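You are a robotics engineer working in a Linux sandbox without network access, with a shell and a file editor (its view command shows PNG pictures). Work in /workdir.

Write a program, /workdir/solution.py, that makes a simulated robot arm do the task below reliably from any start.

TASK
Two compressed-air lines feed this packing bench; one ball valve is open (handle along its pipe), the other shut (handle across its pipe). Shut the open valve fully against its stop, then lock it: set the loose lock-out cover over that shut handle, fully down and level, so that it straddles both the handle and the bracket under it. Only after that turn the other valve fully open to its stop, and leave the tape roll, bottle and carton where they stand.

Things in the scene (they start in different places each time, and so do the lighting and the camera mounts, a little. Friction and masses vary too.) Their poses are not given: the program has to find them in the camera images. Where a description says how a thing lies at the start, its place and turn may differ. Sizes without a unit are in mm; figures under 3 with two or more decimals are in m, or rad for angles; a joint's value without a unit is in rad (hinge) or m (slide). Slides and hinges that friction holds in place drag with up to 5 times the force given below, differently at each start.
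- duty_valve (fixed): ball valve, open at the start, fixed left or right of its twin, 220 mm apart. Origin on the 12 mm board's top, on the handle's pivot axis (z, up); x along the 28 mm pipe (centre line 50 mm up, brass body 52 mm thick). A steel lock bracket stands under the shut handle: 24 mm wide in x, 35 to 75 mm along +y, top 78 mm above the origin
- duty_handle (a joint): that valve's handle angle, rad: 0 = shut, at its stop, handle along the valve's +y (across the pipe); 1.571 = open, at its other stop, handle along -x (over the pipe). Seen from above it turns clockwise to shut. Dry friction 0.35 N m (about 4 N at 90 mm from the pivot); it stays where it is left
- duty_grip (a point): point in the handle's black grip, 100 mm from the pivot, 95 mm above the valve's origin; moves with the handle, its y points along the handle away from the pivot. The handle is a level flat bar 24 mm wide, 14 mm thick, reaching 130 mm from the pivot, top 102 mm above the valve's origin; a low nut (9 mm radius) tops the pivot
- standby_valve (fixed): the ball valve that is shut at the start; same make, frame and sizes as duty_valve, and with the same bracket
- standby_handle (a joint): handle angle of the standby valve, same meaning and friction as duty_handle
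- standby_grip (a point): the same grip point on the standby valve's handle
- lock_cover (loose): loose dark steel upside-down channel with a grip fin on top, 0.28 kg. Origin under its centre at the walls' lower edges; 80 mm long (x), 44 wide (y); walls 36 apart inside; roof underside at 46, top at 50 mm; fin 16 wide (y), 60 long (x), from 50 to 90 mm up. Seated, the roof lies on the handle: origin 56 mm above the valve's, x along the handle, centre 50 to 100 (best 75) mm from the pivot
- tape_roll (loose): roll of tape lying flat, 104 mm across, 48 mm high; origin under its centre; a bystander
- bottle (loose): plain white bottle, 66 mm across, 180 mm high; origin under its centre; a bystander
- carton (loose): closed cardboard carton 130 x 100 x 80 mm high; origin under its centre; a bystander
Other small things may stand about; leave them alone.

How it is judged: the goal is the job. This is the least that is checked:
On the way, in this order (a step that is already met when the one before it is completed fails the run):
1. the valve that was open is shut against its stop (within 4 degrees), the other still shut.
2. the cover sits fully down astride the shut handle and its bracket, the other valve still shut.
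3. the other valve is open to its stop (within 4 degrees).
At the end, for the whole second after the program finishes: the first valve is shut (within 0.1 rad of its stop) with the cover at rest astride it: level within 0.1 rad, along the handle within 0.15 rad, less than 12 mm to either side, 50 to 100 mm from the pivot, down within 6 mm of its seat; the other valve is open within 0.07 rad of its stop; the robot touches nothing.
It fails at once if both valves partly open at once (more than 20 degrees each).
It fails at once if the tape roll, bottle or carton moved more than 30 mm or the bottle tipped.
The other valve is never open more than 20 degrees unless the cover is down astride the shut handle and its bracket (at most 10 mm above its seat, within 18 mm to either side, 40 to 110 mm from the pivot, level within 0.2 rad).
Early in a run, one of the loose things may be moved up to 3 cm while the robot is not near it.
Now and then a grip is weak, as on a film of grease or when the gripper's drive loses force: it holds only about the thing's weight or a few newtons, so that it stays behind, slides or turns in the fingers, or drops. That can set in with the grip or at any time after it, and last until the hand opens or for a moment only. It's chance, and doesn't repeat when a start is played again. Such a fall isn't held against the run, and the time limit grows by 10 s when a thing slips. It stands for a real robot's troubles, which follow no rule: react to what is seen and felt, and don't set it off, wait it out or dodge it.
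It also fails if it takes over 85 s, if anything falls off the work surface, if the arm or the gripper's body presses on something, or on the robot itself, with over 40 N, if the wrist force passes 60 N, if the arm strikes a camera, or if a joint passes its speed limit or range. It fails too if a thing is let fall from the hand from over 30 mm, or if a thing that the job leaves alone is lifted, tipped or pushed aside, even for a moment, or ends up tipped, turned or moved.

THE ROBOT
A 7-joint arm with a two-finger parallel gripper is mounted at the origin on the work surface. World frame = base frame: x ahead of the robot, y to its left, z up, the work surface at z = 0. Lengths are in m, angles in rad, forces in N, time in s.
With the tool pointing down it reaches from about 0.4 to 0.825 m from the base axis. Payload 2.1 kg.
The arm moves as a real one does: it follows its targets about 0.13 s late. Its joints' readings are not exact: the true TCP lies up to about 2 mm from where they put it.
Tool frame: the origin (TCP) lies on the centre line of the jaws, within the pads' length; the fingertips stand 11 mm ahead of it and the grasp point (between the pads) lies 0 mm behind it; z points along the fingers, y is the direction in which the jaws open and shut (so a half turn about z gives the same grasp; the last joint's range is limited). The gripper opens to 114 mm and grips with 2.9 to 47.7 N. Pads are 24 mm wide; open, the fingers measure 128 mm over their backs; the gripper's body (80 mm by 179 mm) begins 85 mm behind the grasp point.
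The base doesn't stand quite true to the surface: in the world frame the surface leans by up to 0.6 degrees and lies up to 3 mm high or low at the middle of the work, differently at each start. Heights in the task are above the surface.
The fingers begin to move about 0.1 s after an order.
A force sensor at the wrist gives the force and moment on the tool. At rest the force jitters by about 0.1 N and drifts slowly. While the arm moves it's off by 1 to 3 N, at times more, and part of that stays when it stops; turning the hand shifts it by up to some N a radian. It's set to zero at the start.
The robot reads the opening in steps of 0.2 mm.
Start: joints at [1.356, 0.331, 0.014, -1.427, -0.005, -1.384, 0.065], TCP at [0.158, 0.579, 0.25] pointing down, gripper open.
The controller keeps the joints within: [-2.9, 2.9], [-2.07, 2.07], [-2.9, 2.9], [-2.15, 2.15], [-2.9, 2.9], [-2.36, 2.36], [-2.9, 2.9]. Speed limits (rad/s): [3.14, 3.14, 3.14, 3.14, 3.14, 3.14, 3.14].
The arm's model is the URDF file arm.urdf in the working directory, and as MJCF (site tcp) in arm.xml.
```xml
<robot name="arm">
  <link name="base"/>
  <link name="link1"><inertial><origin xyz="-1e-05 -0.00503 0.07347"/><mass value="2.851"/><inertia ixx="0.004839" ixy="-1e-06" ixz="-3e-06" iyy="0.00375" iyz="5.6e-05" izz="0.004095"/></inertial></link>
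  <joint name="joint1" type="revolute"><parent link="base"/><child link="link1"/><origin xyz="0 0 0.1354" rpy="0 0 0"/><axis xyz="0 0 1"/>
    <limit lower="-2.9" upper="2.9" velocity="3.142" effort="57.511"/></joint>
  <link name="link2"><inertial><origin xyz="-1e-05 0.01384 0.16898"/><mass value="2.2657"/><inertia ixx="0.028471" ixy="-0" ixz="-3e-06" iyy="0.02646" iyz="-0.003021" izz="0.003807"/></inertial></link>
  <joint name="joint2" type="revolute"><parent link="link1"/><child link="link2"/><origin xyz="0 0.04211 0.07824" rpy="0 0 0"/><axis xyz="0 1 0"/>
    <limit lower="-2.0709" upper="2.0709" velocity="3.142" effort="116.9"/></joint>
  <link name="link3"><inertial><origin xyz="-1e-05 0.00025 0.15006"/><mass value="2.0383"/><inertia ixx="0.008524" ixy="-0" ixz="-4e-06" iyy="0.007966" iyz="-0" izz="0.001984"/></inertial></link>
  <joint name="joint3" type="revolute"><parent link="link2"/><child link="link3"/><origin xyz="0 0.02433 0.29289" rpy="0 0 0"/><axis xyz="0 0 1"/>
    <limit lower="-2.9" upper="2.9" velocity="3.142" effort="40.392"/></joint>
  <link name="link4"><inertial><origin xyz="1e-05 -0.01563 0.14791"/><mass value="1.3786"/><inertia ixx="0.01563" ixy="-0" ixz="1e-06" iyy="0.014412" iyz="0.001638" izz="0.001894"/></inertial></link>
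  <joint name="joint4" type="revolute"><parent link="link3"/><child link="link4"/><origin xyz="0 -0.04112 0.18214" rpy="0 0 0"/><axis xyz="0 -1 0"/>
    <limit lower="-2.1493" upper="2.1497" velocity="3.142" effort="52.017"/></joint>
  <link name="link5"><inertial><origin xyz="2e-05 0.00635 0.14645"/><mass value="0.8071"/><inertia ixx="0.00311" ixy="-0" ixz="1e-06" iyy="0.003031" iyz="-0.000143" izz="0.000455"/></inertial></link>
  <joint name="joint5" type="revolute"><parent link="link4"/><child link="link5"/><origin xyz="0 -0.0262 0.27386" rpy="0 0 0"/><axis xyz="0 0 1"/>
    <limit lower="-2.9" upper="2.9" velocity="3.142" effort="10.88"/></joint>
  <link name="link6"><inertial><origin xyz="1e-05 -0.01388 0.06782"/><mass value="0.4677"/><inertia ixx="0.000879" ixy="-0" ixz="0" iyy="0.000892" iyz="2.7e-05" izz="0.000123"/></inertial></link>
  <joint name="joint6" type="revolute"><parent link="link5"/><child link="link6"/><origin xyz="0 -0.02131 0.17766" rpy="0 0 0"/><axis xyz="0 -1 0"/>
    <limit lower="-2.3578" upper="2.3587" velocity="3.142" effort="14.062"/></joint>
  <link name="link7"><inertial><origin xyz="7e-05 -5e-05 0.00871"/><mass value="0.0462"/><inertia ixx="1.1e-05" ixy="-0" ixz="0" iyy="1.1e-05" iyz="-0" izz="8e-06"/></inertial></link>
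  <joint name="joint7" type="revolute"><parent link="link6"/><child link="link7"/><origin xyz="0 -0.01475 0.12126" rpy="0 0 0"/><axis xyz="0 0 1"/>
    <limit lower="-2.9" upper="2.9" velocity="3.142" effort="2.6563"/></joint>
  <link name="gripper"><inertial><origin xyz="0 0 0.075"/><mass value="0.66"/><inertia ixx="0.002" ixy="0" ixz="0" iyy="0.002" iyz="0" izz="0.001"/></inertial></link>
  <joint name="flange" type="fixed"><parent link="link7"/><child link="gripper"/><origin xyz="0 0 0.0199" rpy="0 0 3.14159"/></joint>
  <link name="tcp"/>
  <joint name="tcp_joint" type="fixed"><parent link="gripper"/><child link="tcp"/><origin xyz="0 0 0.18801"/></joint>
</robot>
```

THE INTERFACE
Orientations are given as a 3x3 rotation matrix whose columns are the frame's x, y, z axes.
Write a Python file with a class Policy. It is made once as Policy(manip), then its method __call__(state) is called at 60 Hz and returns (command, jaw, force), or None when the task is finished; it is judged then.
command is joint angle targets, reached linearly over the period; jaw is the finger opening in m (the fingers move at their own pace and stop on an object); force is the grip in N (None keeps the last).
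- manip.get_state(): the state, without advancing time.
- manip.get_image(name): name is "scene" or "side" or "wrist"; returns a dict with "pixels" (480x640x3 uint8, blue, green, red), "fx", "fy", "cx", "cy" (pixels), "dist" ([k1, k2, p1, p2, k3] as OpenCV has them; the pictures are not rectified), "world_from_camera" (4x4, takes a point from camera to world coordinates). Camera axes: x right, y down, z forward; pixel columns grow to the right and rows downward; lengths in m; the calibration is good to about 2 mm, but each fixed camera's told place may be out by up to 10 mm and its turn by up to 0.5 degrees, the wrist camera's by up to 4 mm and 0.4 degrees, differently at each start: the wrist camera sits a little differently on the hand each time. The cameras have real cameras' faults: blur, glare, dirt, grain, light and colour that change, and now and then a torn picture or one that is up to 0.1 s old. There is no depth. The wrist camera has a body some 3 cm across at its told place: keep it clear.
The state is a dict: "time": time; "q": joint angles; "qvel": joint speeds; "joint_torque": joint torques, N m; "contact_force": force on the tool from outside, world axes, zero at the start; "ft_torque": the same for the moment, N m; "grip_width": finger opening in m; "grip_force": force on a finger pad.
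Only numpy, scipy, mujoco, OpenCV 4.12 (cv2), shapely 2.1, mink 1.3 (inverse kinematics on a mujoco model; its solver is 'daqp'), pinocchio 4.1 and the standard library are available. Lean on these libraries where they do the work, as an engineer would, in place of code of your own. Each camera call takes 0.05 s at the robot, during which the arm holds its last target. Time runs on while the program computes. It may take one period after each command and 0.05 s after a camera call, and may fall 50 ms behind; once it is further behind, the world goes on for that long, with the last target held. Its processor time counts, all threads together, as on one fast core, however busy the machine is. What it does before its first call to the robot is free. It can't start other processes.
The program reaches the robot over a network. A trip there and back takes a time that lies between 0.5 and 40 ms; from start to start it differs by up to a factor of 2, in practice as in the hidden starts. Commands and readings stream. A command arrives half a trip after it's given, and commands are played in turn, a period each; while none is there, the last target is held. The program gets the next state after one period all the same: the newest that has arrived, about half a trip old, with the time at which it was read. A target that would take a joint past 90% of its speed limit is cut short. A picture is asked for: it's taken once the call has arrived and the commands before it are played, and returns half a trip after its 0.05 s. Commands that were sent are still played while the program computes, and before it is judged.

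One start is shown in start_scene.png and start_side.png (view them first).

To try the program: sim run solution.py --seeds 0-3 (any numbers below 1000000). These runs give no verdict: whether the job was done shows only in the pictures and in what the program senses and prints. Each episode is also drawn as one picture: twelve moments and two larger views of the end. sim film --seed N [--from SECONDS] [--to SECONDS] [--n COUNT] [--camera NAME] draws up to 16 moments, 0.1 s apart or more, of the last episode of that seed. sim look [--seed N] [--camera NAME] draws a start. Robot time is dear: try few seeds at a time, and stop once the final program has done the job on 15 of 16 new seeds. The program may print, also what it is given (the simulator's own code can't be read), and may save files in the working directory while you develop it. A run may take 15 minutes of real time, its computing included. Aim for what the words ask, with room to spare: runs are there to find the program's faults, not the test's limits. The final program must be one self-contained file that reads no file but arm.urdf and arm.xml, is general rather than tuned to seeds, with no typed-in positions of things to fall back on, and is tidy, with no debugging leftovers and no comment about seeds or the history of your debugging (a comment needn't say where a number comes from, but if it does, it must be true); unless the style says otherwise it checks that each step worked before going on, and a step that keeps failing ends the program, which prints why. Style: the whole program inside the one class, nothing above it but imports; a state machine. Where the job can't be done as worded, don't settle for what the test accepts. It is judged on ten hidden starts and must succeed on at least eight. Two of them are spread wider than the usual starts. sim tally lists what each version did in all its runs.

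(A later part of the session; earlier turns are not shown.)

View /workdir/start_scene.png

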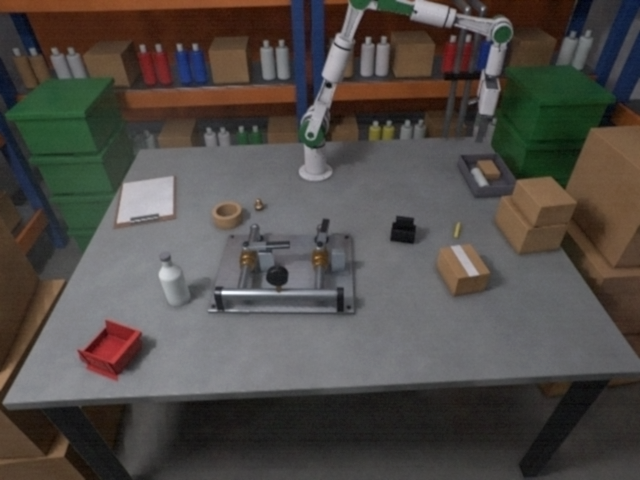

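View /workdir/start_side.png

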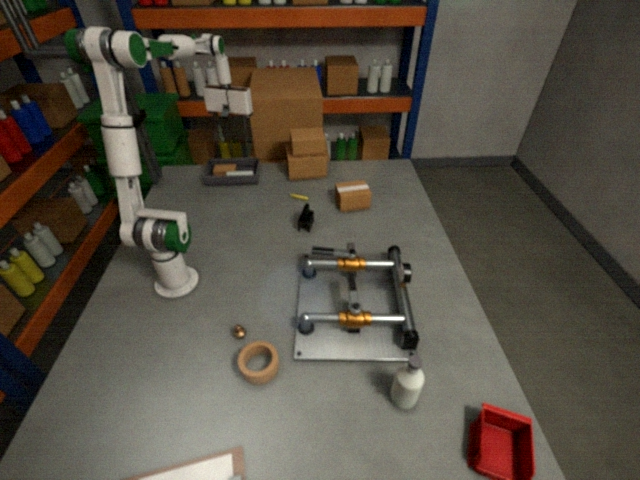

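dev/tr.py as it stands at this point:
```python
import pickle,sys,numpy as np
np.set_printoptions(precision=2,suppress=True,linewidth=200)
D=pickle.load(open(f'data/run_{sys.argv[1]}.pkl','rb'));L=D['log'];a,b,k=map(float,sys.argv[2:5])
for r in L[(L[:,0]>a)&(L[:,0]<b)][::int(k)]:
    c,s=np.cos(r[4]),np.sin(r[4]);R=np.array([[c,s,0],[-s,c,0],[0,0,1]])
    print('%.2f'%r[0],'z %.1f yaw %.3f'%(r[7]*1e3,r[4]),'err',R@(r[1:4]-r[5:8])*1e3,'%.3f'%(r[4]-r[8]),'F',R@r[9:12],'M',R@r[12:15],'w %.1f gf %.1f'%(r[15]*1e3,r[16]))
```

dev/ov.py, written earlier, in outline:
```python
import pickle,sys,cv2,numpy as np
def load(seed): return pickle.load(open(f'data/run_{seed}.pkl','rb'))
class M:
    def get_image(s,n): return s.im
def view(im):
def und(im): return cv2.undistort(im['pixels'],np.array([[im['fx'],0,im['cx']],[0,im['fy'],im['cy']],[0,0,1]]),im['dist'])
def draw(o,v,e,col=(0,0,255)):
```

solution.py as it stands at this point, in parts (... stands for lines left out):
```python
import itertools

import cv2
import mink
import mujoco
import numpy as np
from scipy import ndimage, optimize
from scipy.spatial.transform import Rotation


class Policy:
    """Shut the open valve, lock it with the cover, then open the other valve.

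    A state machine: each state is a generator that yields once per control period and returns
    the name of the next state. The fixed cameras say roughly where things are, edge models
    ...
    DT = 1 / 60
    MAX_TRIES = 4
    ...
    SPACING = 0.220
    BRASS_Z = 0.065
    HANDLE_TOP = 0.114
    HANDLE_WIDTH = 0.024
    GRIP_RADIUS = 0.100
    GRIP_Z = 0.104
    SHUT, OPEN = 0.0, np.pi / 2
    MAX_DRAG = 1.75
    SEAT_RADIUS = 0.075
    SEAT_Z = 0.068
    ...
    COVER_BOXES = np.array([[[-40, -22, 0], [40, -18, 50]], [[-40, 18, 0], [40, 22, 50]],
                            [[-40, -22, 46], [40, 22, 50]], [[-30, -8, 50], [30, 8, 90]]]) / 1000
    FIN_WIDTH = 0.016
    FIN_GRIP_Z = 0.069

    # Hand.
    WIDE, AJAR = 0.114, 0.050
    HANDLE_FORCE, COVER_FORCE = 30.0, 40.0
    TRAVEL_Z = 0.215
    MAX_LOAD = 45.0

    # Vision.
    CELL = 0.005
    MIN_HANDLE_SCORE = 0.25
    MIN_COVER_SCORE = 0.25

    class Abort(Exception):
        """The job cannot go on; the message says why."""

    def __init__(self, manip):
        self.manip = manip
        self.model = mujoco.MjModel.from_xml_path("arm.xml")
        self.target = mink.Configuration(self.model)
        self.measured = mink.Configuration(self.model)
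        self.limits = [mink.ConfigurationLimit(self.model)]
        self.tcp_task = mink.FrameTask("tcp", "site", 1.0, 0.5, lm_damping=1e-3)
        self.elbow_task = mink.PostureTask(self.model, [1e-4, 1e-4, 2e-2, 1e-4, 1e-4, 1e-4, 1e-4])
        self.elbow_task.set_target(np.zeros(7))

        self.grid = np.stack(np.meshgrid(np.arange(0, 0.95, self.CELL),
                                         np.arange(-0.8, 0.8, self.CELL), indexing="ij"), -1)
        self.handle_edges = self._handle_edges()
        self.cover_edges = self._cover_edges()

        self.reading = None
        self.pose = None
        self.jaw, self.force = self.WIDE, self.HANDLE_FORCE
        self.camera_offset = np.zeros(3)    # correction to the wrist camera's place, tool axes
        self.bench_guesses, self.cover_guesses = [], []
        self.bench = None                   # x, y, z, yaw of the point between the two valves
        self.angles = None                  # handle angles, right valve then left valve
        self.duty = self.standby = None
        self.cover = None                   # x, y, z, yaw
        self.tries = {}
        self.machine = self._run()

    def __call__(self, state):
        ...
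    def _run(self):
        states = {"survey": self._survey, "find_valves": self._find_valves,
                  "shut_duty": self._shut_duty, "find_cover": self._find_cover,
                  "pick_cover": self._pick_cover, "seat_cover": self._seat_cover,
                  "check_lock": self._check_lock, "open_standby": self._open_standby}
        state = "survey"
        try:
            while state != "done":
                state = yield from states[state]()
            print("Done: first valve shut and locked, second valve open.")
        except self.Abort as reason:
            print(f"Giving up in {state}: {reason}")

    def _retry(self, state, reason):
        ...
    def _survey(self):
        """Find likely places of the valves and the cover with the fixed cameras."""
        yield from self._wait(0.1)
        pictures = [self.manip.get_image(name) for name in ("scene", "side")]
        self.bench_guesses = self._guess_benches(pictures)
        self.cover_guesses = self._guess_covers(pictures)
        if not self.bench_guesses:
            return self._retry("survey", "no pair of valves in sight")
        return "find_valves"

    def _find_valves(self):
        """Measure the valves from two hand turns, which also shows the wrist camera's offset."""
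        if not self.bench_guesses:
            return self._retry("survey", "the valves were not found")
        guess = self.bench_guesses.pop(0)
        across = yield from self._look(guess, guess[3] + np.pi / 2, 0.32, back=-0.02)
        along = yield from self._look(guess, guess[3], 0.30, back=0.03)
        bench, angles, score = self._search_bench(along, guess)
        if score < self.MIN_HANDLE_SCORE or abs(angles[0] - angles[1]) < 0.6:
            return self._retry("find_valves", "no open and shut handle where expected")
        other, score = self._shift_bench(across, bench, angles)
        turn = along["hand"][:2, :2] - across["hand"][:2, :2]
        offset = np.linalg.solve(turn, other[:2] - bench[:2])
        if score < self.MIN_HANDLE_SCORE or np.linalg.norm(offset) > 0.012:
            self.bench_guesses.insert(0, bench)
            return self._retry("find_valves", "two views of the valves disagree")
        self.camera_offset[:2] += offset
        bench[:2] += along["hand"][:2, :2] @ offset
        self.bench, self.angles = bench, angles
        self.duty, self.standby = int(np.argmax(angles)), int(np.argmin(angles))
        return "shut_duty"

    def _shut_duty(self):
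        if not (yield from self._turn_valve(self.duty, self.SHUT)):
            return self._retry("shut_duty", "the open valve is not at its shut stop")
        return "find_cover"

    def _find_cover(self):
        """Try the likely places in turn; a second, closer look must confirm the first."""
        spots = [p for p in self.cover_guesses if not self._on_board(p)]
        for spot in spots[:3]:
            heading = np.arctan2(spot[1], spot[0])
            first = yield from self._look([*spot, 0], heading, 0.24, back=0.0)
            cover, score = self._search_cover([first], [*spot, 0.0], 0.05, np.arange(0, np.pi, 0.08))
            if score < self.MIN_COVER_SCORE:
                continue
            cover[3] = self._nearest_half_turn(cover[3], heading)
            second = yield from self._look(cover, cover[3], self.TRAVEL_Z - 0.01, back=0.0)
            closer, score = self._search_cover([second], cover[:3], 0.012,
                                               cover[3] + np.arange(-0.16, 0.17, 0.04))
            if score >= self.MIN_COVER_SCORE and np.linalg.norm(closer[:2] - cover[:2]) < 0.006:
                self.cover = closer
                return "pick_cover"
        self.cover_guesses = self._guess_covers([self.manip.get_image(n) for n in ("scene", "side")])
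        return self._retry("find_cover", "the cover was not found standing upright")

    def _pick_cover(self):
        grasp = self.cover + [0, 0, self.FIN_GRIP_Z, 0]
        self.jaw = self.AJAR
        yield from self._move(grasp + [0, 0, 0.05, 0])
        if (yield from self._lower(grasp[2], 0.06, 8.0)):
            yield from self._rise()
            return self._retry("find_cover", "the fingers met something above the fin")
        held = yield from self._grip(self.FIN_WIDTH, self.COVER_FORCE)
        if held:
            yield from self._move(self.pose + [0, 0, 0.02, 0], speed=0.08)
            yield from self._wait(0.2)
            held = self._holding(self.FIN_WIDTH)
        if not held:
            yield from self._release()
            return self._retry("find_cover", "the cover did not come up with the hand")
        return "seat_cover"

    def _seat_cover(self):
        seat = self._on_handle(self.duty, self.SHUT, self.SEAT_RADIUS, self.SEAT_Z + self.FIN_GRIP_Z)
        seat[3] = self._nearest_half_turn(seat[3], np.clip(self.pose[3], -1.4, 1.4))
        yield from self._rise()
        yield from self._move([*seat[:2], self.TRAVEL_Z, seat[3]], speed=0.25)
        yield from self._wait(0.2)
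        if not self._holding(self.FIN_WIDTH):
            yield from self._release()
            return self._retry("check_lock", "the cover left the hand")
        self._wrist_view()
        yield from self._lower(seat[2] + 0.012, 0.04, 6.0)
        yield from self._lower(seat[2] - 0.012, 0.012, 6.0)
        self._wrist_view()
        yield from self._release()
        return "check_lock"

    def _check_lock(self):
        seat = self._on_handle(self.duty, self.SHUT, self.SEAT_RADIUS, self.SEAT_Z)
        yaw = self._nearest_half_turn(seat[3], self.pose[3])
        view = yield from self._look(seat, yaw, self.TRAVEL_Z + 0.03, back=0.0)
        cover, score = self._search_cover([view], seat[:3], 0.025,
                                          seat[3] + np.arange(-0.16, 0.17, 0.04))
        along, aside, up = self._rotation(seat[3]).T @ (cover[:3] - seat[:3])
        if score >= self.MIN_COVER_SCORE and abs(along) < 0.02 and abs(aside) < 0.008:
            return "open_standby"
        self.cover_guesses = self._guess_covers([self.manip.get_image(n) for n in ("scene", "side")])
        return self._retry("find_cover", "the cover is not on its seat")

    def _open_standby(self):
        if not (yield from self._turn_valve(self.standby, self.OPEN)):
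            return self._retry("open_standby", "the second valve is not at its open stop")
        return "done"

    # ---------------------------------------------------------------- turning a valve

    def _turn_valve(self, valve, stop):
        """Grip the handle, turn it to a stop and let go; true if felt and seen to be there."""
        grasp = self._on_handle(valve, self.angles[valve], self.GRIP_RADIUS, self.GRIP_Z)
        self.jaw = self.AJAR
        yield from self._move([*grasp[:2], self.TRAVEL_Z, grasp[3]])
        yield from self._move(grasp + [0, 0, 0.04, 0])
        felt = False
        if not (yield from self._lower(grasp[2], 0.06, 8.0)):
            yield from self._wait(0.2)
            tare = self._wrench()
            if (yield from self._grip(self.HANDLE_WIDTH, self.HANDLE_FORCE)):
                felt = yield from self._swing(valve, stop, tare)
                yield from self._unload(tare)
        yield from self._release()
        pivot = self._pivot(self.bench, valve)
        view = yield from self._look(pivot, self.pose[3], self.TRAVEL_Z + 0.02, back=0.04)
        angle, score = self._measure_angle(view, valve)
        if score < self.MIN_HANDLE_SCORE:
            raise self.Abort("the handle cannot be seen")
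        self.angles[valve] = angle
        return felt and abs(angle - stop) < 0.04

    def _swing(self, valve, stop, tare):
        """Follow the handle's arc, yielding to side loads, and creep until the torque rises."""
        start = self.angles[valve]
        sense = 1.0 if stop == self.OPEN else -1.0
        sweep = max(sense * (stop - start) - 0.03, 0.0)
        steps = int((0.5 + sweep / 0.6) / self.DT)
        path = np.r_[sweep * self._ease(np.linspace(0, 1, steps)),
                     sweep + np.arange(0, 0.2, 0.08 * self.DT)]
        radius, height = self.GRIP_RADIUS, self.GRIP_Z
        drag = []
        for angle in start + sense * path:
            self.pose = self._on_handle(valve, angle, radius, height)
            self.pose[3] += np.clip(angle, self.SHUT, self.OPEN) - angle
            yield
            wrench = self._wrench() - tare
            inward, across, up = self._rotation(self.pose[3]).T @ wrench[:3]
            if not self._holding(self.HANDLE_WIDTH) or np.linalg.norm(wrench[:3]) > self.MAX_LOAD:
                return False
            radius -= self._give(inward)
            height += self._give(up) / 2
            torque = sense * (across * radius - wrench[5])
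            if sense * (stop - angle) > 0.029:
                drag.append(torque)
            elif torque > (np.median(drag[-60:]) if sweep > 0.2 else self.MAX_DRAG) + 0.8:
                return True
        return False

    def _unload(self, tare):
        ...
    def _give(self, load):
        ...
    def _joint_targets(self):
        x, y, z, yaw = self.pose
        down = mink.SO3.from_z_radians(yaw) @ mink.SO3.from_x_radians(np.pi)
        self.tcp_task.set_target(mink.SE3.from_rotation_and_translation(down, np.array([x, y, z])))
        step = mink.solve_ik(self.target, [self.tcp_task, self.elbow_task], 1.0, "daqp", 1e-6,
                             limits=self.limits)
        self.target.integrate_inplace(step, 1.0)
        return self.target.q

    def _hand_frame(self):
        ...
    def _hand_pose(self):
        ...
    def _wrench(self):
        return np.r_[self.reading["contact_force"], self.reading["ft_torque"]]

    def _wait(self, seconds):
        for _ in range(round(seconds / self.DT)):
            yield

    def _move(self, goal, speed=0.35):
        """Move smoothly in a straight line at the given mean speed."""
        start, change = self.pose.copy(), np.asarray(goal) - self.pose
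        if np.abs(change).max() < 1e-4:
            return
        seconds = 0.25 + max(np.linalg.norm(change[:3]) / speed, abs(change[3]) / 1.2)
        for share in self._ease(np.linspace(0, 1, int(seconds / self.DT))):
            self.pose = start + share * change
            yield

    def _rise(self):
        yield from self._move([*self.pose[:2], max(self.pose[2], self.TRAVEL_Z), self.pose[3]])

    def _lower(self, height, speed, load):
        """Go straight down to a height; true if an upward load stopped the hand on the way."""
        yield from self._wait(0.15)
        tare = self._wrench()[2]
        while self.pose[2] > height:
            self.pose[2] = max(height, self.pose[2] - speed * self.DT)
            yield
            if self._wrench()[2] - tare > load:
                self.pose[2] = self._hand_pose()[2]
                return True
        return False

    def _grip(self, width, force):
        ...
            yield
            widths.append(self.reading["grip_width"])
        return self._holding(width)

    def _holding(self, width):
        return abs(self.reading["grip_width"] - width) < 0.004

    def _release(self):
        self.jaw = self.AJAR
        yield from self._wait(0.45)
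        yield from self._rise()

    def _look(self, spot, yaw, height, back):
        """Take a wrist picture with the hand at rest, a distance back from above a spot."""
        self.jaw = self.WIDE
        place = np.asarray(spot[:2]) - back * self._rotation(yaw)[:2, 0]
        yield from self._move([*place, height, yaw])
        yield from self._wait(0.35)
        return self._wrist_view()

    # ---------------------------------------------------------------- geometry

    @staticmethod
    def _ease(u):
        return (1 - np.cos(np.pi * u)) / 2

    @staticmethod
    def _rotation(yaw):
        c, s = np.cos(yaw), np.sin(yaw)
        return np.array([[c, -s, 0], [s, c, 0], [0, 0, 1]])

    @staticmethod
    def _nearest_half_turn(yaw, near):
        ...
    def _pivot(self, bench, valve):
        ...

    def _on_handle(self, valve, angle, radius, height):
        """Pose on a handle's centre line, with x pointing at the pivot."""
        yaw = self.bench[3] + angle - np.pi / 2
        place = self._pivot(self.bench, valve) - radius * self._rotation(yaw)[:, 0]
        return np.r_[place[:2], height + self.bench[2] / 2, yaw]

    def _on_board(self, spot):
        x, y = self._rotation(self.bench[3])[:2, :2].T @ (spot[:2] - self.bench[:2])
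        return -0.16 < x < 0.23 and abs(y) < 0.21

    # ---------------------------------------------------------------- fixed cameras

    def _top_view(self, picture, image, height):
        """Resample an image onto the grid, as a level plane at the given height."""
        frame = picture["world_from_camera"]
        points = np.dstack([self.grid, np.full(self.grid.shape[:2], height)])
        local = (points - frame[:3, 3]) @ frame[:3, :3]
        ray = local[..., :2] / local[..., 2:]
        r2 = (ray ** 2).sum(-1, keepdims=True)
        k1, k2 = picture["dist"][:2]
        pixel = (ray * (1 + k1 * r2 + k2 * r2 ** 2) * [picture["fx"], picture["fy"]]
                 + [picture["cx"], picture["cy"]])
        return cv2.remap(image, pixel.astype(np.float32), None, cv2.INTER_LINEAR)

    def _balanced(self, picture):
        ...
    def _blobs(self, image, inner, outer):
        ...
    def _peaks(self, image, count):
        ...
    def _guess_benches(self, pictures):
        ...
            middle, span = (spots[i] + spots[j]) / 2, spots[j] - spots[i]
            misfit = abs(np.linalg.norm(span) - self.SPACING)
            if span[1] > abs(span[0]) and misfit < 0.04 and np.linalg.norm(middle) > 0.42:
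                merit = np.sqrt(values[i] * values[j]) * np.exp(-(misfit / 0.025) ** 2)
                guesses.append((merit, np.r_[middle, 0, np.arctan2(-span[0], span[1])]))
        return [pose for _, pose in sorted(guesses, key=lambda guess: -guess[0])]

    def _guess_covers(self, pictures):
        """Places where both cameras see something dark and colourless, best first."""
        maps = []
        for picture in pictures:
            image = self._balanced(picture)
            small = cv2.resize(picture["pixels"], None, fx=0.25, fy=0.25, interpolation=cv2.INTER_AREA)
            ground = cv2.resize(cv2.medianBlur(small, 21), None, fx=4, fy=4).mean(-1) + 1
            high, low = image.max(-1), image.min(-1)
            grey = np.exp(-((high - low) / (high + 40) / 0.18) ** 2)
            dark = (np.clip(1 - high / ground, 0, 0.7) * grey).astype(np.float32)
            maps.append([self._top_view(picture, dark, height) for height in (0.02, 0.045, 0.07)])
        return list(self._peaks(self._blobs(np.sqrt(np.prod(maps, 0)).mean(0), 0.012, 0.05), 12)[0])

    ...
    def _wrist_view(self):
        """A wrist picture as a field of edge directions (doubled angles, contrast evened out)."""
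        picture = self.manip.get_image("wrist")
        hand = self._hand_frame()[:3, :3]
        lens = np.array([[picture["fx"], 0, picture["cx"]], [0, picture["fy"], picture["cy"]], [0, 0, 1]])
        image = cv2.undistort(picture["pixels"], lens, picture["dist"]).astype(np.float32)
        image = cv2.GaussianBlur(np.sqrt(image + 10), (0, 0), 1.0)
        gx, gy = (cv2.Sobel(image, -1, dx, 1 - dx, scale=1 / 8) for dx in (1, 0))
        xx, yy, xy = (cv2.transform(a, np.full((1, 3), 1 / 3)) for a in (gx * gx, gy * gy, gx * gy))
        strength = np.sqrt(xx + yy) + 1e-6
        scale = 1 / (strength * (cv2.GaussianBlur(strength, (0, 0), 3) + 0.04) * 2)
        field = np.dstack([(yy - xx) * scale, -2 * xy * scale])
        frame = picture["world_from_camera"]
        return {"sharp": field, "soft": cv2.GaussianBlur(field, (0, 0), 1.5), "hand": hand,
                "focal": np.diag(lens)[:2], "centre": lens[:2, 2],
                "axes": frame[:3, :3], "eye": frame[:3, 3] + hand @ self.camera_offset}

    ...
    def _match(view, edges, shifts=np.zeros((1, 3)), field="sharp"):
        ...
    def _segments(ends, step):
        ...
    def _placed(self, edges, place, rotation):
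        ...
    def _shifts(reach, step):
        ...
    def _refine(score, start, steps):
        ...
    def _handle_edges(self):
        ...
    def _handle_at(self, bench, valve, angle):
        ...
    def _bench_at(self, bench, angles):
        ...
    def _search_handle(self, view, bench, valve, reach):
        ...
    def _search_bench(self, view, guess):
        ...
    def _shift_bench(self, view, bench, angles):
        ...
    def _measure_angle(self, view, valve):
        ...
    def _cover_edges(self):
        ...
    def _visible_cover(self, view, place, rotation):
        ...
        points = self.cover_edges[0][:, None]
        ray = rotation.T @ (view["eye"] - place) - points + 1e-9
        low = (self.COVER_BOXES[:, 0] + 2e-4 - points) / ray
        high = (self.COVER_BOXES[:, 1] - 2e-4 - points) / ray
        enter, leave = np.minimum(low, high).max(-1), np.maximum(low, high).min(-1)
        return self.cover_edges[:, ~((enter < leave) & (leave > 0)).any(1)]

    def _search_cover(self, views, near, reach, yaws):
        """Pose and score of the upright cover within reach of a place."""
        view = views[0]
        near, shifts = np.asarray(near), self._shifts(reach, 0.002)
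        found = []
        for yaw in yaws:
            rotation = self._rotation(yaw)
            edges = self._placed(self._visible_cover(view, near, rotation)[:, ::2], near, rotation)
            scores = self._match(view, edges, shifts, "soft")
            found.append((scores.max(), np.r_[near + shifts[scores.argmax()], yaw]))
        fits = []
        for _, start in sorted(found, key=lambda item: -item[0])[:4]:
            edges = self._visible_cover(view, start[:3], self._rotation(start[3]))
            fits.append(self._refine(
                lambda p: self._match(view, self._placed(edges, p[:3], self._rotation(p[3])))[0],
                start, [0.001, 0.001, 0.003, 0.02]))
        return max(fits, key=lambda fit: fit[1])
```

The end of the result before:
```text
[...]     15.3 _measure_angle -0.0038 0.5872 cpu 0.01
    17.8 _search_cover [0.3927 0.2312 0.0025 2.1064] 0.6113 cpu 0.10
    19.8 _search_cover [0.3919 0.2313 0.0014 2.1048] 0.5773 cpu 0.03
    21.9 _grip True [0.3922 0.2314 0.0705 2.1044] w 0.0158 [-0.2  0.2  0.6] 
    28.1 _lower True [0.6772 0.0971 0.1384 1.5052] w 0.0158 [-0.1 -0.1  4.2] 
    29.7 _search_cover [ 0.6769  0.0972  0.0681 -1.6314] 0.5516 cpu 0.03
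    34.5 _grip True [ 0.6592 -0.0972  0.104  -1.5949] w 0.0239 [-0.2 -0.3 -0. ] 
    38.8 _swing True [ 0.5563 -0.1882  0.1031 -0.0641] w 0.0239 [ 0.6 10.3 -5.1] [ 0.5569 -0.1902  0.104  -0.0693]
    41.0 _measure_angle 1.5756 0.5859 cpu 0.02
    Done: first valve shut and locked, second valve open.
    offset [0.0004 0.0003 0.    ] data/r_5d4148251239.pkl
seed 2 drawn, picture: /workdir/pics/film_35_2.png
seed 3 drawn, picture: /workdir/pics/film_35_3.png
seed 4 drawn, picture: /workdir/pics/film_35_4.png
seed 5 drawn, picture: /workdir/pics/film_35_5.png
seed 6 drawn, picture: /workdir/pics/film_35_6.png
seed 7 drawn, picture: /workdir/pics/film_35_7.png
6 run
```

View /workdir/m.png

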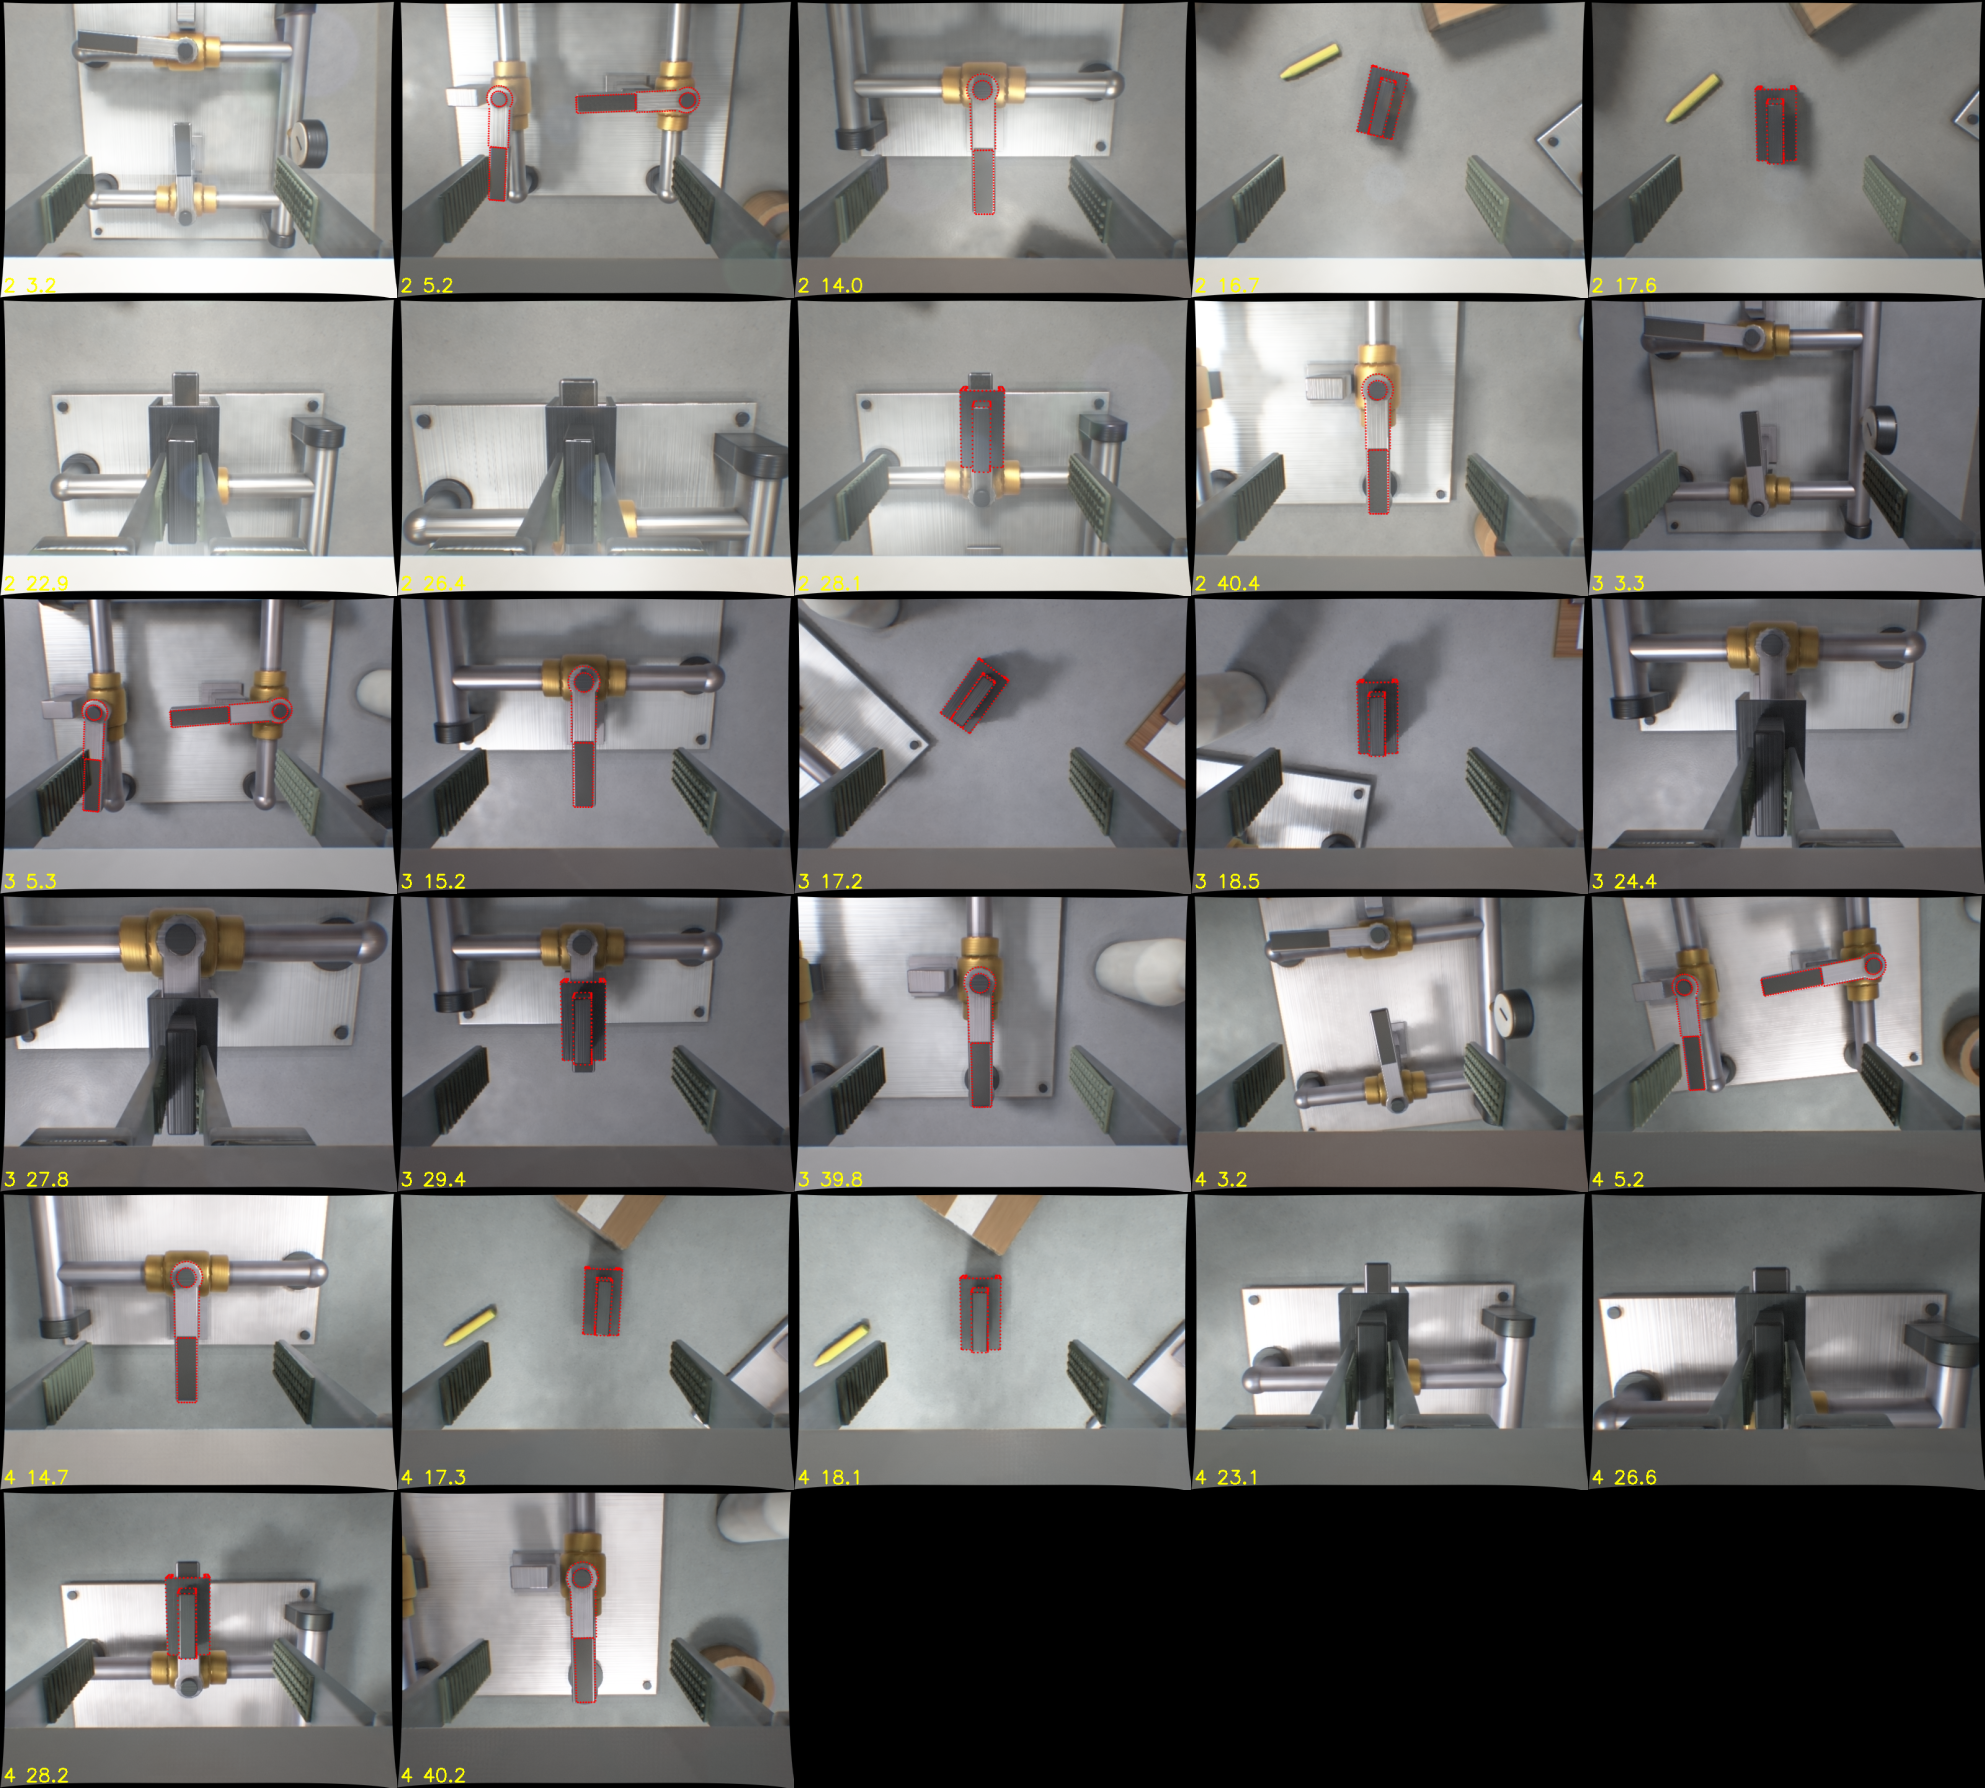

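```bash
cd /workdir; python3 dev/tr.py 2 9.5 13.0 6; python3 - <<'E'
import pickle,numpy as np
for s in range(2,8):
    L=pickle.load(open(f'data/run_{s}.pkl','rb'))['log'];g=L[:,17]==0
    i=np.flatnonzero(np.diff(g.astype(int)))
    print(s,[(L[a+40:b,16].min().round(1),(L[a+40:b,15].max()*1e3).round(1)) for a,b in zip(i[::2],i[1::2])])
E
```

```text
9.51 z 103.8 yaw -0.939 err [-0.32 11.65 -0.11] -0.121 F [ 0.76 -0.8   2.73] M [ 0.5  -0.07  0.76] w 23.9 gf 30.1
9.61 z 103.9 yaw -1.017 err [-0.33 11.82 -0.13] -0.121 F [ 1.03 -0.15  3.18] M [ 0.46 -0.04  0.76] w 23.9 gf 30.1
9.71 z 103.9 yaw -1.095 err [-0.35 11.87 -0.1 ] -0.120 F [1.63 0.84 3.65] M [ 0.43 -0.02  0.74] w 23.9 gf 30.1
9.81 z 103.9 yaw -1.170 err [-0.36 11.78 -0.1 ] -0.118 F [0.66 0.15 2.74] M [0.4  0.   0.73] w 23.9 gf 30.1
9.91 z 104.0 yaw -1.243 err [-0.36 11.56 -0.08] -0.114 F [ 0.56 -0.1   3.91] M [0.37 0.04 0.72] w 23.9 gf 30.1
10.01 z 104.0 yaw -1.313 err [-0.37 11.21 -0.02] -0.110 F [-1.2  -0.69  4.93] M [0.34 0.06 0.71] w 23.9 gf 30.1
10.11 z 104.0 yaw -1.378 err [-0.37 10.74  0.04] -0.104 F [0.36 0.   3.67] M [0.31 0.06 0.7 ] w 23.9 gf 30.1
10.21 z 104.0 yaw -1.438 err [-0.36 10.17  0.09] -0.097 F [ 0.17 -0.48  3.67] M [0.28 0.05 0.7 ] w 23.9 gf 30.1
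10.31 z 104.0 yaw -1.492 err [-0.36  9.55  0.13] -0.090 F [0.6  0.28 3.16] M [0.22 0.06 0.68] w 23.9 gf 30.1
10.41 z 104.0 yaw -1.540 err [-0.36  8.88  0.17] -0.082 F [ 0.76 -0.59  3.6 ] M [0.13 0.07 0.68] w 23.9 gf 30.1
10.51 z 104.1 yaw -1.580 err [-0.34  8.02  0.22] -0.073 F [ 0.37 -0.12  3.83] M [0.11 0.08 0.67] w 23.9 gf 30.1
10.61 z 104.1 yaw -1.613 err [-0.32  7.06  0.26] -0.063 F [0.94 0.12 3.07] M [0.08 0.08 0.67] w 23.9 gf 30.1
10.71 z 104.1 yaw -1.638 err [-0.3   6.01  0.29] -0.052 F [-0.23  0.4   3.51] M [0.06 0.09 0.67] w 23.9 gf 30.1
10.81 z 104.1 yaw -1.655 err [-0.26  4.63  0.33] -0.037 F [ 0.77 -0.28  3.41] M [-0.01  0.06  0.66] w 23.9 gf 30.1
10.91 z 104.1 yaw -1.664 err [-0.23  3.13  0.37] -0.022 F [ 0.97 -0.28  3.49] M [-0.01  0.03  0.65] w 23.9 gf 30.1
11.01 z 104.1 yaw -1.667 err [-0.22  2.09  0.41] -0.012 F [ 0.78 -0.36  3.18] M [0.02 0.01 0.63] w 23.9 gf 30.1
11.11 z 104.1 yaw -1.675 err [-0.24  2.15  0.43] -0.012 F [ 0.32 -1.05  2.86] M [ 0.04 -0.02  0.62] w 23.9 gf 30.1
11.21 z 104.1 yaw -1.683 err [-0.24  2.15  0.43] -0.012 F [ 0.58 -0.49  2.64] M [ 0.05 -0.03  0.62] w 23.9 gf 30.1
11.31 z 104.1 yaw -1.691 err [-0.25  2.12  0.43] -0.012 F [ 0.54 -0.82  2.35] M [ 0.06 -0.05  0.62] w 23.9 gf 30.1
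11.41 z 104.1 yaw -1.695 err [-0.25  2.1   0.43] -0.007 F [ 0.52 -0.63  2.14] M [ 0.07 -0.06  0.61] w 23.9 gf 30.1
11.51 z 104.1 yaw -1.695 err [-0.25  2.67  0.43] -0.003 F [ 0.46 -1.79  2.03] M [ 0.03 -0.1   0.71] w 23.9 gf 30.1
11.61 z 104.1 yaw -1.695 err [-0.23  3.44  0.45] -0.003 F [ 0.85 -4.29  2.87] M [-0.31 -0.25  0.77] w 23.9 gf 30.1
11.71 z 104.1 yaw -1.695 err [-0.24  4.2   0.52] -0.002 F [ 1.69 -6.39  4.1 ] M [-0.69 -0.42  0.78] w 23.9 gf 30.1
11.81 z 104.1 yaw -1.695 err [-0.16  3.91  0.64] -0.001 F [ 2.02 -7.43  4.86] M [-0.85 -0.52  0.79] w 24.0 gf 30.1
11.91 z 104.0 yaw -1.695 err [-0.06  3.04  0.75] -0.001 F [ 1.79 -7.5   4.7 ] M [-0.87 -0.55  0.77] w 24.0 gf 30.1
12.01 z 104.0 yaw -1.695 err [0.05 2.17 0.84] -0.001 F [ 2.   -7.49  4.75] M [-0.87 -0.54  0.77] w 24.0 gf 30.1
12.11 z 104.0 yaw -1.695 err [0.16 1.3  0.95] -0.001 F [ 1.8  -7.46  4.99] M [-0.87 -0.53  0.77] w 24.0 gf 30.1
12.21 z 104.0 yaw -1.695 err [0.26 0.49 1.13] -0.001 F [ 1.61 -6.74  6.09] M [-0.83 -0.46  0.78] w 24.0 gf 30.1
12.31 z 104.0 yaw -1.695 err [0.3  0.27 1.17] -0.001 F [ 1.25 -5.41  5.32] M [-0.68 -0.38  0.8 ] w 24.0 gf 30.1
12.41 z 103.5 yaw -1.695 err [ 0.57 -0.47  1.7 ] 0.023 F [-0.65 -1.77  1.17] M [-0.29 -0.06  0.01] w 26.2 gf 0.7
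12.51 z 103.1 yaw -1.695 err [ 0.01 -3.89  2.08] 0.014 F [0.43 1.12 0.08] M [ 0.09 -0.02 -0.  ] w 37.5 gf 0.0
12.61 z 103.1 yaw -1.695 err [-1.46 -1.68  2.13] 0.011 F [ 0.64 -0.24 -0.28] M [-0.01 -0.03  0.  ] w 47.9 gf 0.0
12.71 z 103.8 yaw -1.695 err [-1.81 -0.31  1.41] 0.008 F [ 0.31 -0.11  0.44] M [-0.   -0.02 -0.  ] w 49.7 gf 0.0
12.81 z 104.6 yaw -1.695 err [-1.09 -0.03  9.89] 0.005 F [-0.15 -0.32  0.27] M [-0.   -0.02  0.  ] w 50.0 gf 0.0
12.91 z 108.2 yaw -1.695 err [-0.07  0.98 30.84] 0.002 F [-0.78 -0.61 -1.67] M [0.01 0.03 0.  ] w 50.0 gf 0.0
2 [(np.float64(30.0), np.float64(24.0)), (np.float64(40.0), np.float64(15.8)), (np.float64(30.0), np.float64(23.9))]
3 [(np.float64(29.9), np.float64(24.2)), (np.float64(40.0), np.float64(15.8)), (np.float64(30.0), np.float64(24.0))]
4 [(np.float64(29.9), np.float64(24.0)), (np.float64(40.0), np.float64(15.8)), (np.float64(30.0), np.float64(23.9))]
5 [(np.float64(29.7), np.float64(24.0)), (np.float64(39.9), np.float64(15.8)), (np.float64(30.0), np.float64(23.9))]
6 [(np.float64(29.9), np.float64(23.9)), (np.float64(40.0), np.float64(15.8)), (np.float64(30.0), np.float64(24.0))]
7 [(np.float64(29.4), np.float64(24.2)), (np.float64(40.0), np.float64(15.8)), (np.float64(29.9), np.float64(24.0))]
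```

```bash
cd /workdir; python3 - <<'E'
s=open('solution.py').read()
def between(a,b,new):
    global s
    i=s.index(a);j=s.index(b,i);s=s[:i]+new+s[j:]
def rep(a,b):
    global s
    assert s.count(a)==1,(a,s.count(a));s=s.replace(a,b)
between("    def _find_cover(","    def _open_standby(",'''    def _find_cover(self):
        """Try the likely places in turn; a second, closer look must confirm the first."""
        for spot in self.cover_guesses[:3]:
            heading = np.arctan2(spot[1], spot[0])
            view = yield from self._look(spot, heading, 0.24)
            cover, score = self._search_cover(view, [*spot, 0.0], 0.07, np.arange(0, np.pi, 0.08))
            if score < self.MIN_COVER_SCORE:
                continue
            cover[3] = self._nearest_half_turn(cover[3], heading)
            view = yield from self._look(cover, cover[3], self.TRAVEL_Z)
            closer, score = self._search_cover(view, cover[:3], 0.035, cover[3] + self.SMALL_TURNS)
            if score >= self.MIN_COVER_SCORE and np.linalg.norm(closer[:2] - cover[:2]) < 0.006:
                self.cover = closer
                return "pick_cover"
        self.cover_guesses = self._guess_covers()
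        return self._retry("find_cover", "the cover was not found standing upright")

    def _pick_cover(self):
        """Grip the fin and make a short trial lift, from which the cover can be set back."""
        self.cover_guesses = [self.cover[:2]]
        grasp = self.cover + [0, 0, self.FIN_GRIP_Z, 0]
        self.jaw = self.AJAR
        yield from self._move(grasp + [0, 0, 0.05, 0])
        if (yield from self._lower(grasp[2], 0.06, 8.0)):
            yield from self._rise()
            return self._retry("find_cover", "the fingers met something above the fin")
        if (yield from self._grip(self.FIN_WIDTH, self.COVER_FORCE)):
            before, _ = self._cover_in_hand()
            yield from self._move(grasp + [0, 0, 0.018, 0], speed=0.08)
            yield from self._wait(0.3)
            after, pitch = self._cover_in_hand()
            if self._holding(self.FIN_WIDTH) and np.linalg.norm(after - before) < 0.007 and abs(pitch) < 0.15:
                return "carry_cover"
            yield from self._lower(grasp[2], 0.03, 6.0)
        yield from self._release()
        return self._retry("find_cover", "the cover did not come up with the hand")

    def _carry_cover(self):
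        """Take the cover over the shut handle, above the bystanders; stop if it leaves the hand."""
        seat = self._seat(np.clip(self.pose[3], -1.4, 1.4))
        for goal in ([*self.pose[:2], self.CARRY_Z, self.pose[3]], [*seat[:2], self.CARRY_Z, seat[3]],
                     [*seat[:2], self.TRAVEL_Z, seat[3]]):
            for _ in self._move(goal, speed=0.25):
                yield
                if self._hand_empty():
                    return "cover_lost"
        return "seat_cover"

    def _seat_cover(self):
        """Lower the cover until it bears on the handle, allowing for any slip in the fingers."""
        for aside in (0.0, 0.004, -0.004, 0.0):
            yield from self._wait(0.25)
            offset, pitch = self._cover_in_hand()
            if self._hand_empty():
                return "cover_lost"
            tilt = -pitch if abs(pitch) > 0.08 else 0.0
            goal = self._seat(self.pose[3]) + [0, 0, self.FIN_GRIP_Z, 0]
            seat_height = goal[2]
            goal[:3] -= self._rotation(goal[3], tilt) @ [offset[0], aside, offset[2]]
            yield from self._move(goal + [0, 0, 0.06, 0], tilt=tilt)
            borne = yield from self._lower(goal[2] + 0.014, 0.04, 6.0)
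            borne = borne or (yield from self._lower(goal[2] - 0.016, 0.015, 6.0))
            yield from self._wait(0.15)
            offset, _ = self._cover_in_hand()
            gap = self._hand_pose()[2] + (self._rotation(0, tilt) @ offset)[2] - seat_height
            if gap < 0.02 or self._hand_empty():
                yield from self._release()
                return "check_lock"
            yield from self._rise()
        yield from self._move([*self.cover[:2], self.CARRY_Z, self.cover[3]], speed=0.25)
        raise self.Abort("the cover does not go down over the handle")

    def _cover_lost(self):
        """Look for a dropped cover: on its seat, under the hand, or wherever the cameras suggest."""
        spot = self._hand_pose()[:2]
        yield from self._release()
        self.cover_guesses = self._guess_covers(near=spot)
        over_seat = np.linalg.norm(spot - self._seat(0.0)[:2]) < 0.03
        return self._retry("check_lock" if over_seat else "find_cover", "the cover left the hand")

    def _check_lock(self):
        seat = self._seat(self.pose[3])
        for back in (0.0, 0.03):
            view = yield from self._look(seat, seat[3], self.TRAVEL_Z + 0.03, back)
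            cover, score = self._search_cover(view, seat[:3], 0.04, seat[3] + self.SMALL_TURNS)
            along, aside, up = self._rotation(seat[3]).T @ (cover[:3] - seat[:3])
            if score >= self.MIN_COVER_SCORE and abs(aside) < 0.009 and abs(up) < 0.015:
                if abs(along) < 0.02:
                    return "open_standby"
                self.cover = cover
                return self._retry("pick_cover", "the cover sits too far along the handle")
        self.cover_guesses = self._guess_covers(near=seat[:2])
        return self._retry("find_cover", "the cover is not on its seat")

''')
rep('''        yield from self._move([*self.cover[:2], self.CARRY_Z, self.cover[3]], speed=0.25)
        raise''','        raise')
rep('''            borne = yield from self._lower(goal[2] + 0.014, 0.04, 6.0)
            borne = borne or (yield from self._lower(goal[2] - 0.016, 0.015, 6.0))
''','''            if not (yield from self._lower(goal[2] + 0.014, 0.04, 6.0)):
                yield from self._lower(goal[2] - 0.016, 0.015, 6.0)
''')
rep('''"seat_cover": self._seat_cover,
''','''"carry_cover": self._carry_cover,
                  "seat_cover": self._seat_cover, "cover_lost": self._cover_lost,
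''')
rep('''        pictures = [self.manip.get_image(name) for name in ("scene", "side")]
        self.bench_guesses = self._guess_benches(pictures)
        self.cover_guesses = self._guess_covers(pictures)
''','''        self.bench_guesses = self._guess_benches()
''')
rep('''Find likely places of the valves and the cover with''','Find likely places of the valves with')
rep('''        return "find_cover"

    def _find_cover''','''        self.cover_guesses = self.cover_guesses or self._guess_covers()
        return "find_cover"

    def _find_cover''')
rep('''        self.cover_guesses = self.cover_guesses or self._guess_covers()
''','')
rep('''        self.bench_guesses = self._guess_benches()
''','''        self.first_pictures = self._fixed_pictures()
        self.bench_guesses = self._guess_benches(self.first_pictures)
''')
rep('''        return "shut_duty"
''','''        self.cover_guesses = self._guess_covers(self.first_pictures)
        return "shut_duty"
''')
s=s.replace("self._guess_covers()","self._guess_covers(self._fixed_pictures())").replace("self._guess_covers(near=","self._guess_covers(self._fixed_pictures(), near=")
rep("        self.bench_guesses, self.cover_guesses = [], []\n","        self.first_pictures = None\n        self.bench_guesses, self.cover_guesses = [], []\n")
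rep("    def _top_view(",'''    def _fixed_pictures(self):
        return [self.manip.get_image(name) for name in ("scene", "side")]

    def _top_view(''')
rep("def _guess_covers(self, pictures):","def _guess_covers(self, pictures, near=None):")
rep('''        return list(self._peaks(self._blobs(np.sqrt(np.prod(maps, 0)).mean(0), 0.012, 0.05), 12)[0])
''','''        merit = self._blobs(np.sqrt(np.prod(maps, 0)).mean(0), 0.012, 0.05)
        if near is None:
            return [spot for spot in self._peaks(merit, 20)[0] if not self._on_board(spot)]
        distance = np.linalg.norm(self.grid - near, axis=-1)
        return list(self._peaks(merit / (1 + (distance / 0.2) ** 2), 3)[0])
''')
rep("0.30, back=0.03)","0.30, back=0.06)")
rep("def _look(self, spot, yaw, height, back):","def _look(self, spot, yaw, height, back=0.0):")
rep("    TRAVEL_Z = 0.215\n","    TRAVEL_Z = 0.215                        # the empty hand clears the bottle\n    CARRY_Z = 0.270                         # the cover clears it too\n")
rep("    MIN_COVER_SCORE = 0.25\n","    MIN_COVER_SCORE = 0.33\n    SMALL_TURNS = np.arange(-0.16, 0.17, 0.04)\n")
rep("        self.pose = None\n","        self.pose = None\n        self.tilt = 0.0                     # lean of the hand about its jaw axis\n")
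rep('''        down = mink.SO3.from_z_radians(yaw) @ mink.SO3.from_x_radians(np.pi)
''','''        down = mink.SO3.from_rpy_radians(np.pi, self.tilt, yaw)
''')
between("    def _move(","    def _lower(",'''    def _move(self, goal, speed=0.35, tilt=0.0):
        """Move smoothly in a straight line at the given mean speed."""
        start = np.r_[self.pose, self.tilt]
        change = np.r_[goal, tilt] - start
        if np.abs(change).max() < 1e-4:
            return
        seconds = 0.25 + max(np.linalg.norm(change[:3]) / speed, abs(change[3]) / 1.2, abs(change[4]) / 0.7)
        for share in self._ease(np.linspace(0, 1, int(seconds / self.DT))):
            point = start + share * change
            self.pose, self.tilt = point[:4], point[4]
            yield

    def _rise(self):
        yield from self._move([*self.pose[:2], max(self.pose[2], self.TRAVEL_Z), self.pose[3]], tilt=self.tilt)
        yield from self._move(self.pose)

''')
rep("    def _release(",'''    def _hand_empty(self):
        return self.reading["grip_width"] < self.FIN_WIDTH / 2

    def _release(''')
between("    def _rotation(","    @staticmethod\n    def _nearest",'''    def _rotation(yaw, pitch=0.0):
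        return mink.SO3.from_rpy_radians(0.0, pitch, yaw).as_matrix()

''')
rep("from scipy.spatial.transform import Rotation\n","")
rep("    def _on_board(",'''    def _seat(self, near_yaw):
        """The locked cover's pose, turned whichever way round is nearer to a given yaw."""
        seat = self._on_handle(self.duty, self.SHUT, self.SEAT_RADIUS, self.SEAT_Z)
        seat[3] = self._nearest_half_turn(seat[3], near_yaw)
        return seat

    def _on_board(''')
rep("height + self.bench[2] / 2","height + 0.7 * self.bench[2]")
rep('''        hand = self._hand_frame()[:3, :3]
''','''        hand = self._hand_frame()
''')
rep("+ hand @ self.camera_offset","+ hand[:3, :3] @ self.camera_offset")
rep('''self, views, near, reach, yaws):''','self, view, near, reach, yaws):')
rep("        view = views[0]\n","")
# swing
rep('''                return True
        return False

    def _unload''','''                break
        return True

    def _unload''')
rep("return felt and abs(angle - stop) < 0.04","short = angle if stop == self.SHUT else stop - angle\n        return pressed and short < 0.03")
s=s.replace("felt = ","pressed = ").replace("true if felt and seen to be there","true if pressed and seen to be there")
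s+='''
    def _cover_in_hand(self):
        """Offset of the fin's grip point from the TCP and the cover's pitch, in upright hand axes.

        If the picture shows no cover clearly, it is taken to sit as it was gripped.
        """
        view = self._wrist_view()
        axes, tcp = view["hand"][:3, :3] * [1, -1, -1], view["hand"][:3, 3]

        def frame(p):
            rotation = axes @ self._rotation(0.0, p[3])
            return tcp + axes @ p[:3] - self.FIN_GRIP_Z * rotation[:, 2], rotation

        def unhidden(p):
            edges = self._visible_cover(view, *frame(p))
            return edges[:, (edges[0, :, 0] > 0.015) | (edges[0, :, 2] > 0.089)]

        shifts = np.array(list(itertools.product(np.arange(-0.024, 0.025, 0.0015), (-0.002, -0.0007, 0.0007, 0.002),
                                                 np.arange(-0.032, 0.013, 0.004))))
        found = []
        for pitch in np.arange(-0.7, 0.71, 0.05):
            p = np.array([0, 0, 0, pitch])
            scores = self._match(view, self._placed(unhidden(p), *frame(p)), shifts @ axes.T, "soft")
            found.append((scores.max(), np.r_[shifts[scores.argmax()], pitch]))
        fits = []
        for start in [np.zeros(4)] + [p for _, p in sorted(found, key=lambda item: -item[0])[:4]]:
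            edges = unhidden(start)
            fits.append(self._refine(lambda p: self._match(view, self._placed(edges, *frame(p)))[0],
                                     start, [0.001, 0.001, 0.003, 0.03]))
        best, score = max(fits, key=lambda fit: fit[1])
        self.dbg = (best, score, [round(float(f[1]), 2) for f in fits])
        return (best[:3], best[3]) if score >= self.MIN_COVER_SCORE else (np.zeros(3), 0.0)
'''
open('solution.py','w').write(s)
E
cat > dev/ih.py <<'E'
import sys,time;sys.path.insert(0,'dev')
from ov import *
np.set_printoptions(precision=4,suppress=True)
for seed in sys.argv[1:]:
    D=load(seed)
    for im in D['ims']:
        if im['name']=='wrist' and im['w']<.02:
            view(im);t=time.time();P._cover_in_hand();print(seed,round(im['t'],1),P.dbg,round(time.time()-t,2))
E
python3 dev/ih.py 0 2 3 4 5 6 7
```

```text
0 24.5 (array([0.0045, 0.0003, 0.0013, 0.1541]), np.float64(0.5068579912185669), [0.5, 0.49, 0.49, 0.51, 0.48]) 0.08
0 27.6 (array([ 0.    ,  0.0002, -0.0065, -0.0171]), np.float64(0.47280052304267883), [0.45, 0.47, 0.46, 0.45, 0.45]) 0.09
2 22.9 (array([0.0027, 0.0002, 0.0042, 0.1536]), np.float64(0.6691004633903503), [0.56, 0.67, 0.56, 0.58, 0.6]) 0.09
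2 26.4 (array([0.0025, 0.0002, 0.0041, 0.153 ]), np.float64(0.6232525110244751), [0.56, 0.62, 0.53, 0.55, 0.52]) 0.09
3 24.4 (array([ 0.004 , -0.0004,  0.0057,  0.1706]), np.float64(0.6052939891815186), [0.56, 0.61, 0.57, 0.58, 0.58]) 0.09
3 27.8 (array([ 0.0047, -0.0003,  0.0077,  0.1919]), np.float64(0.5406850576400757), [0.53, 0.53, 0.51, 0.54, 0.53]) 0.08
4 23.1 (array([ 0.0048, -0.    ,  0.0057,  0.1659]), np.float64(0.5660498738288879), [0.49, 0.52, 0.52, 0.57, 0.49]) 0.09
4 26.6 (array([ 0.0043, -0.0001,  0.0054,  0.1854]), np.float64(0.5384598970413208), [0.49, 0.54, 0.54, 0.48, 0.54]) 0.09
5 23.4 (array([ 0.0018, -0.0008,  0.0038,  0.1222]), np.float64(0.6174341440200806), [0.59, 0.6, 0.58, 0.62, 0.54]) 0.08
5 27.1 (array([-0.0007, -0.0008,  0.0012,  0.0035]), np.float64(0.5418755412101746), [0.54, 0.52, 0.53, 0.54, 0.51]) 0.09
6 23.6 (array([ 0.0028, -0.0001,  0.0052,  0.137 ]), np.float64(0.5576939582824707), [0.5, 0.56, 0.53, 0.54, 0.46]) 0.08
6 26.8 (array([ 0.0034, -0.0001,  0.0059,  0.1495]), np.float64(0.4734143018722534), [0.45, 0.46, 0.46, 0.45, 0.47]) 0.08
7 24.9 (array([0.0056, 0.0005, 0.0066, 0.1691]), np.float64(0.5280157327651978), [0.47, 0.49, 0.5, 0.42, 0.53]) 0.09
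7 28.1 (array([ 0.0003,  0.0006, -0.0027, -0.0234]), np.float64(0.5050060153007507), [0.51, 0.5, 0.45, 0.49, 0.42]) 0.09
```

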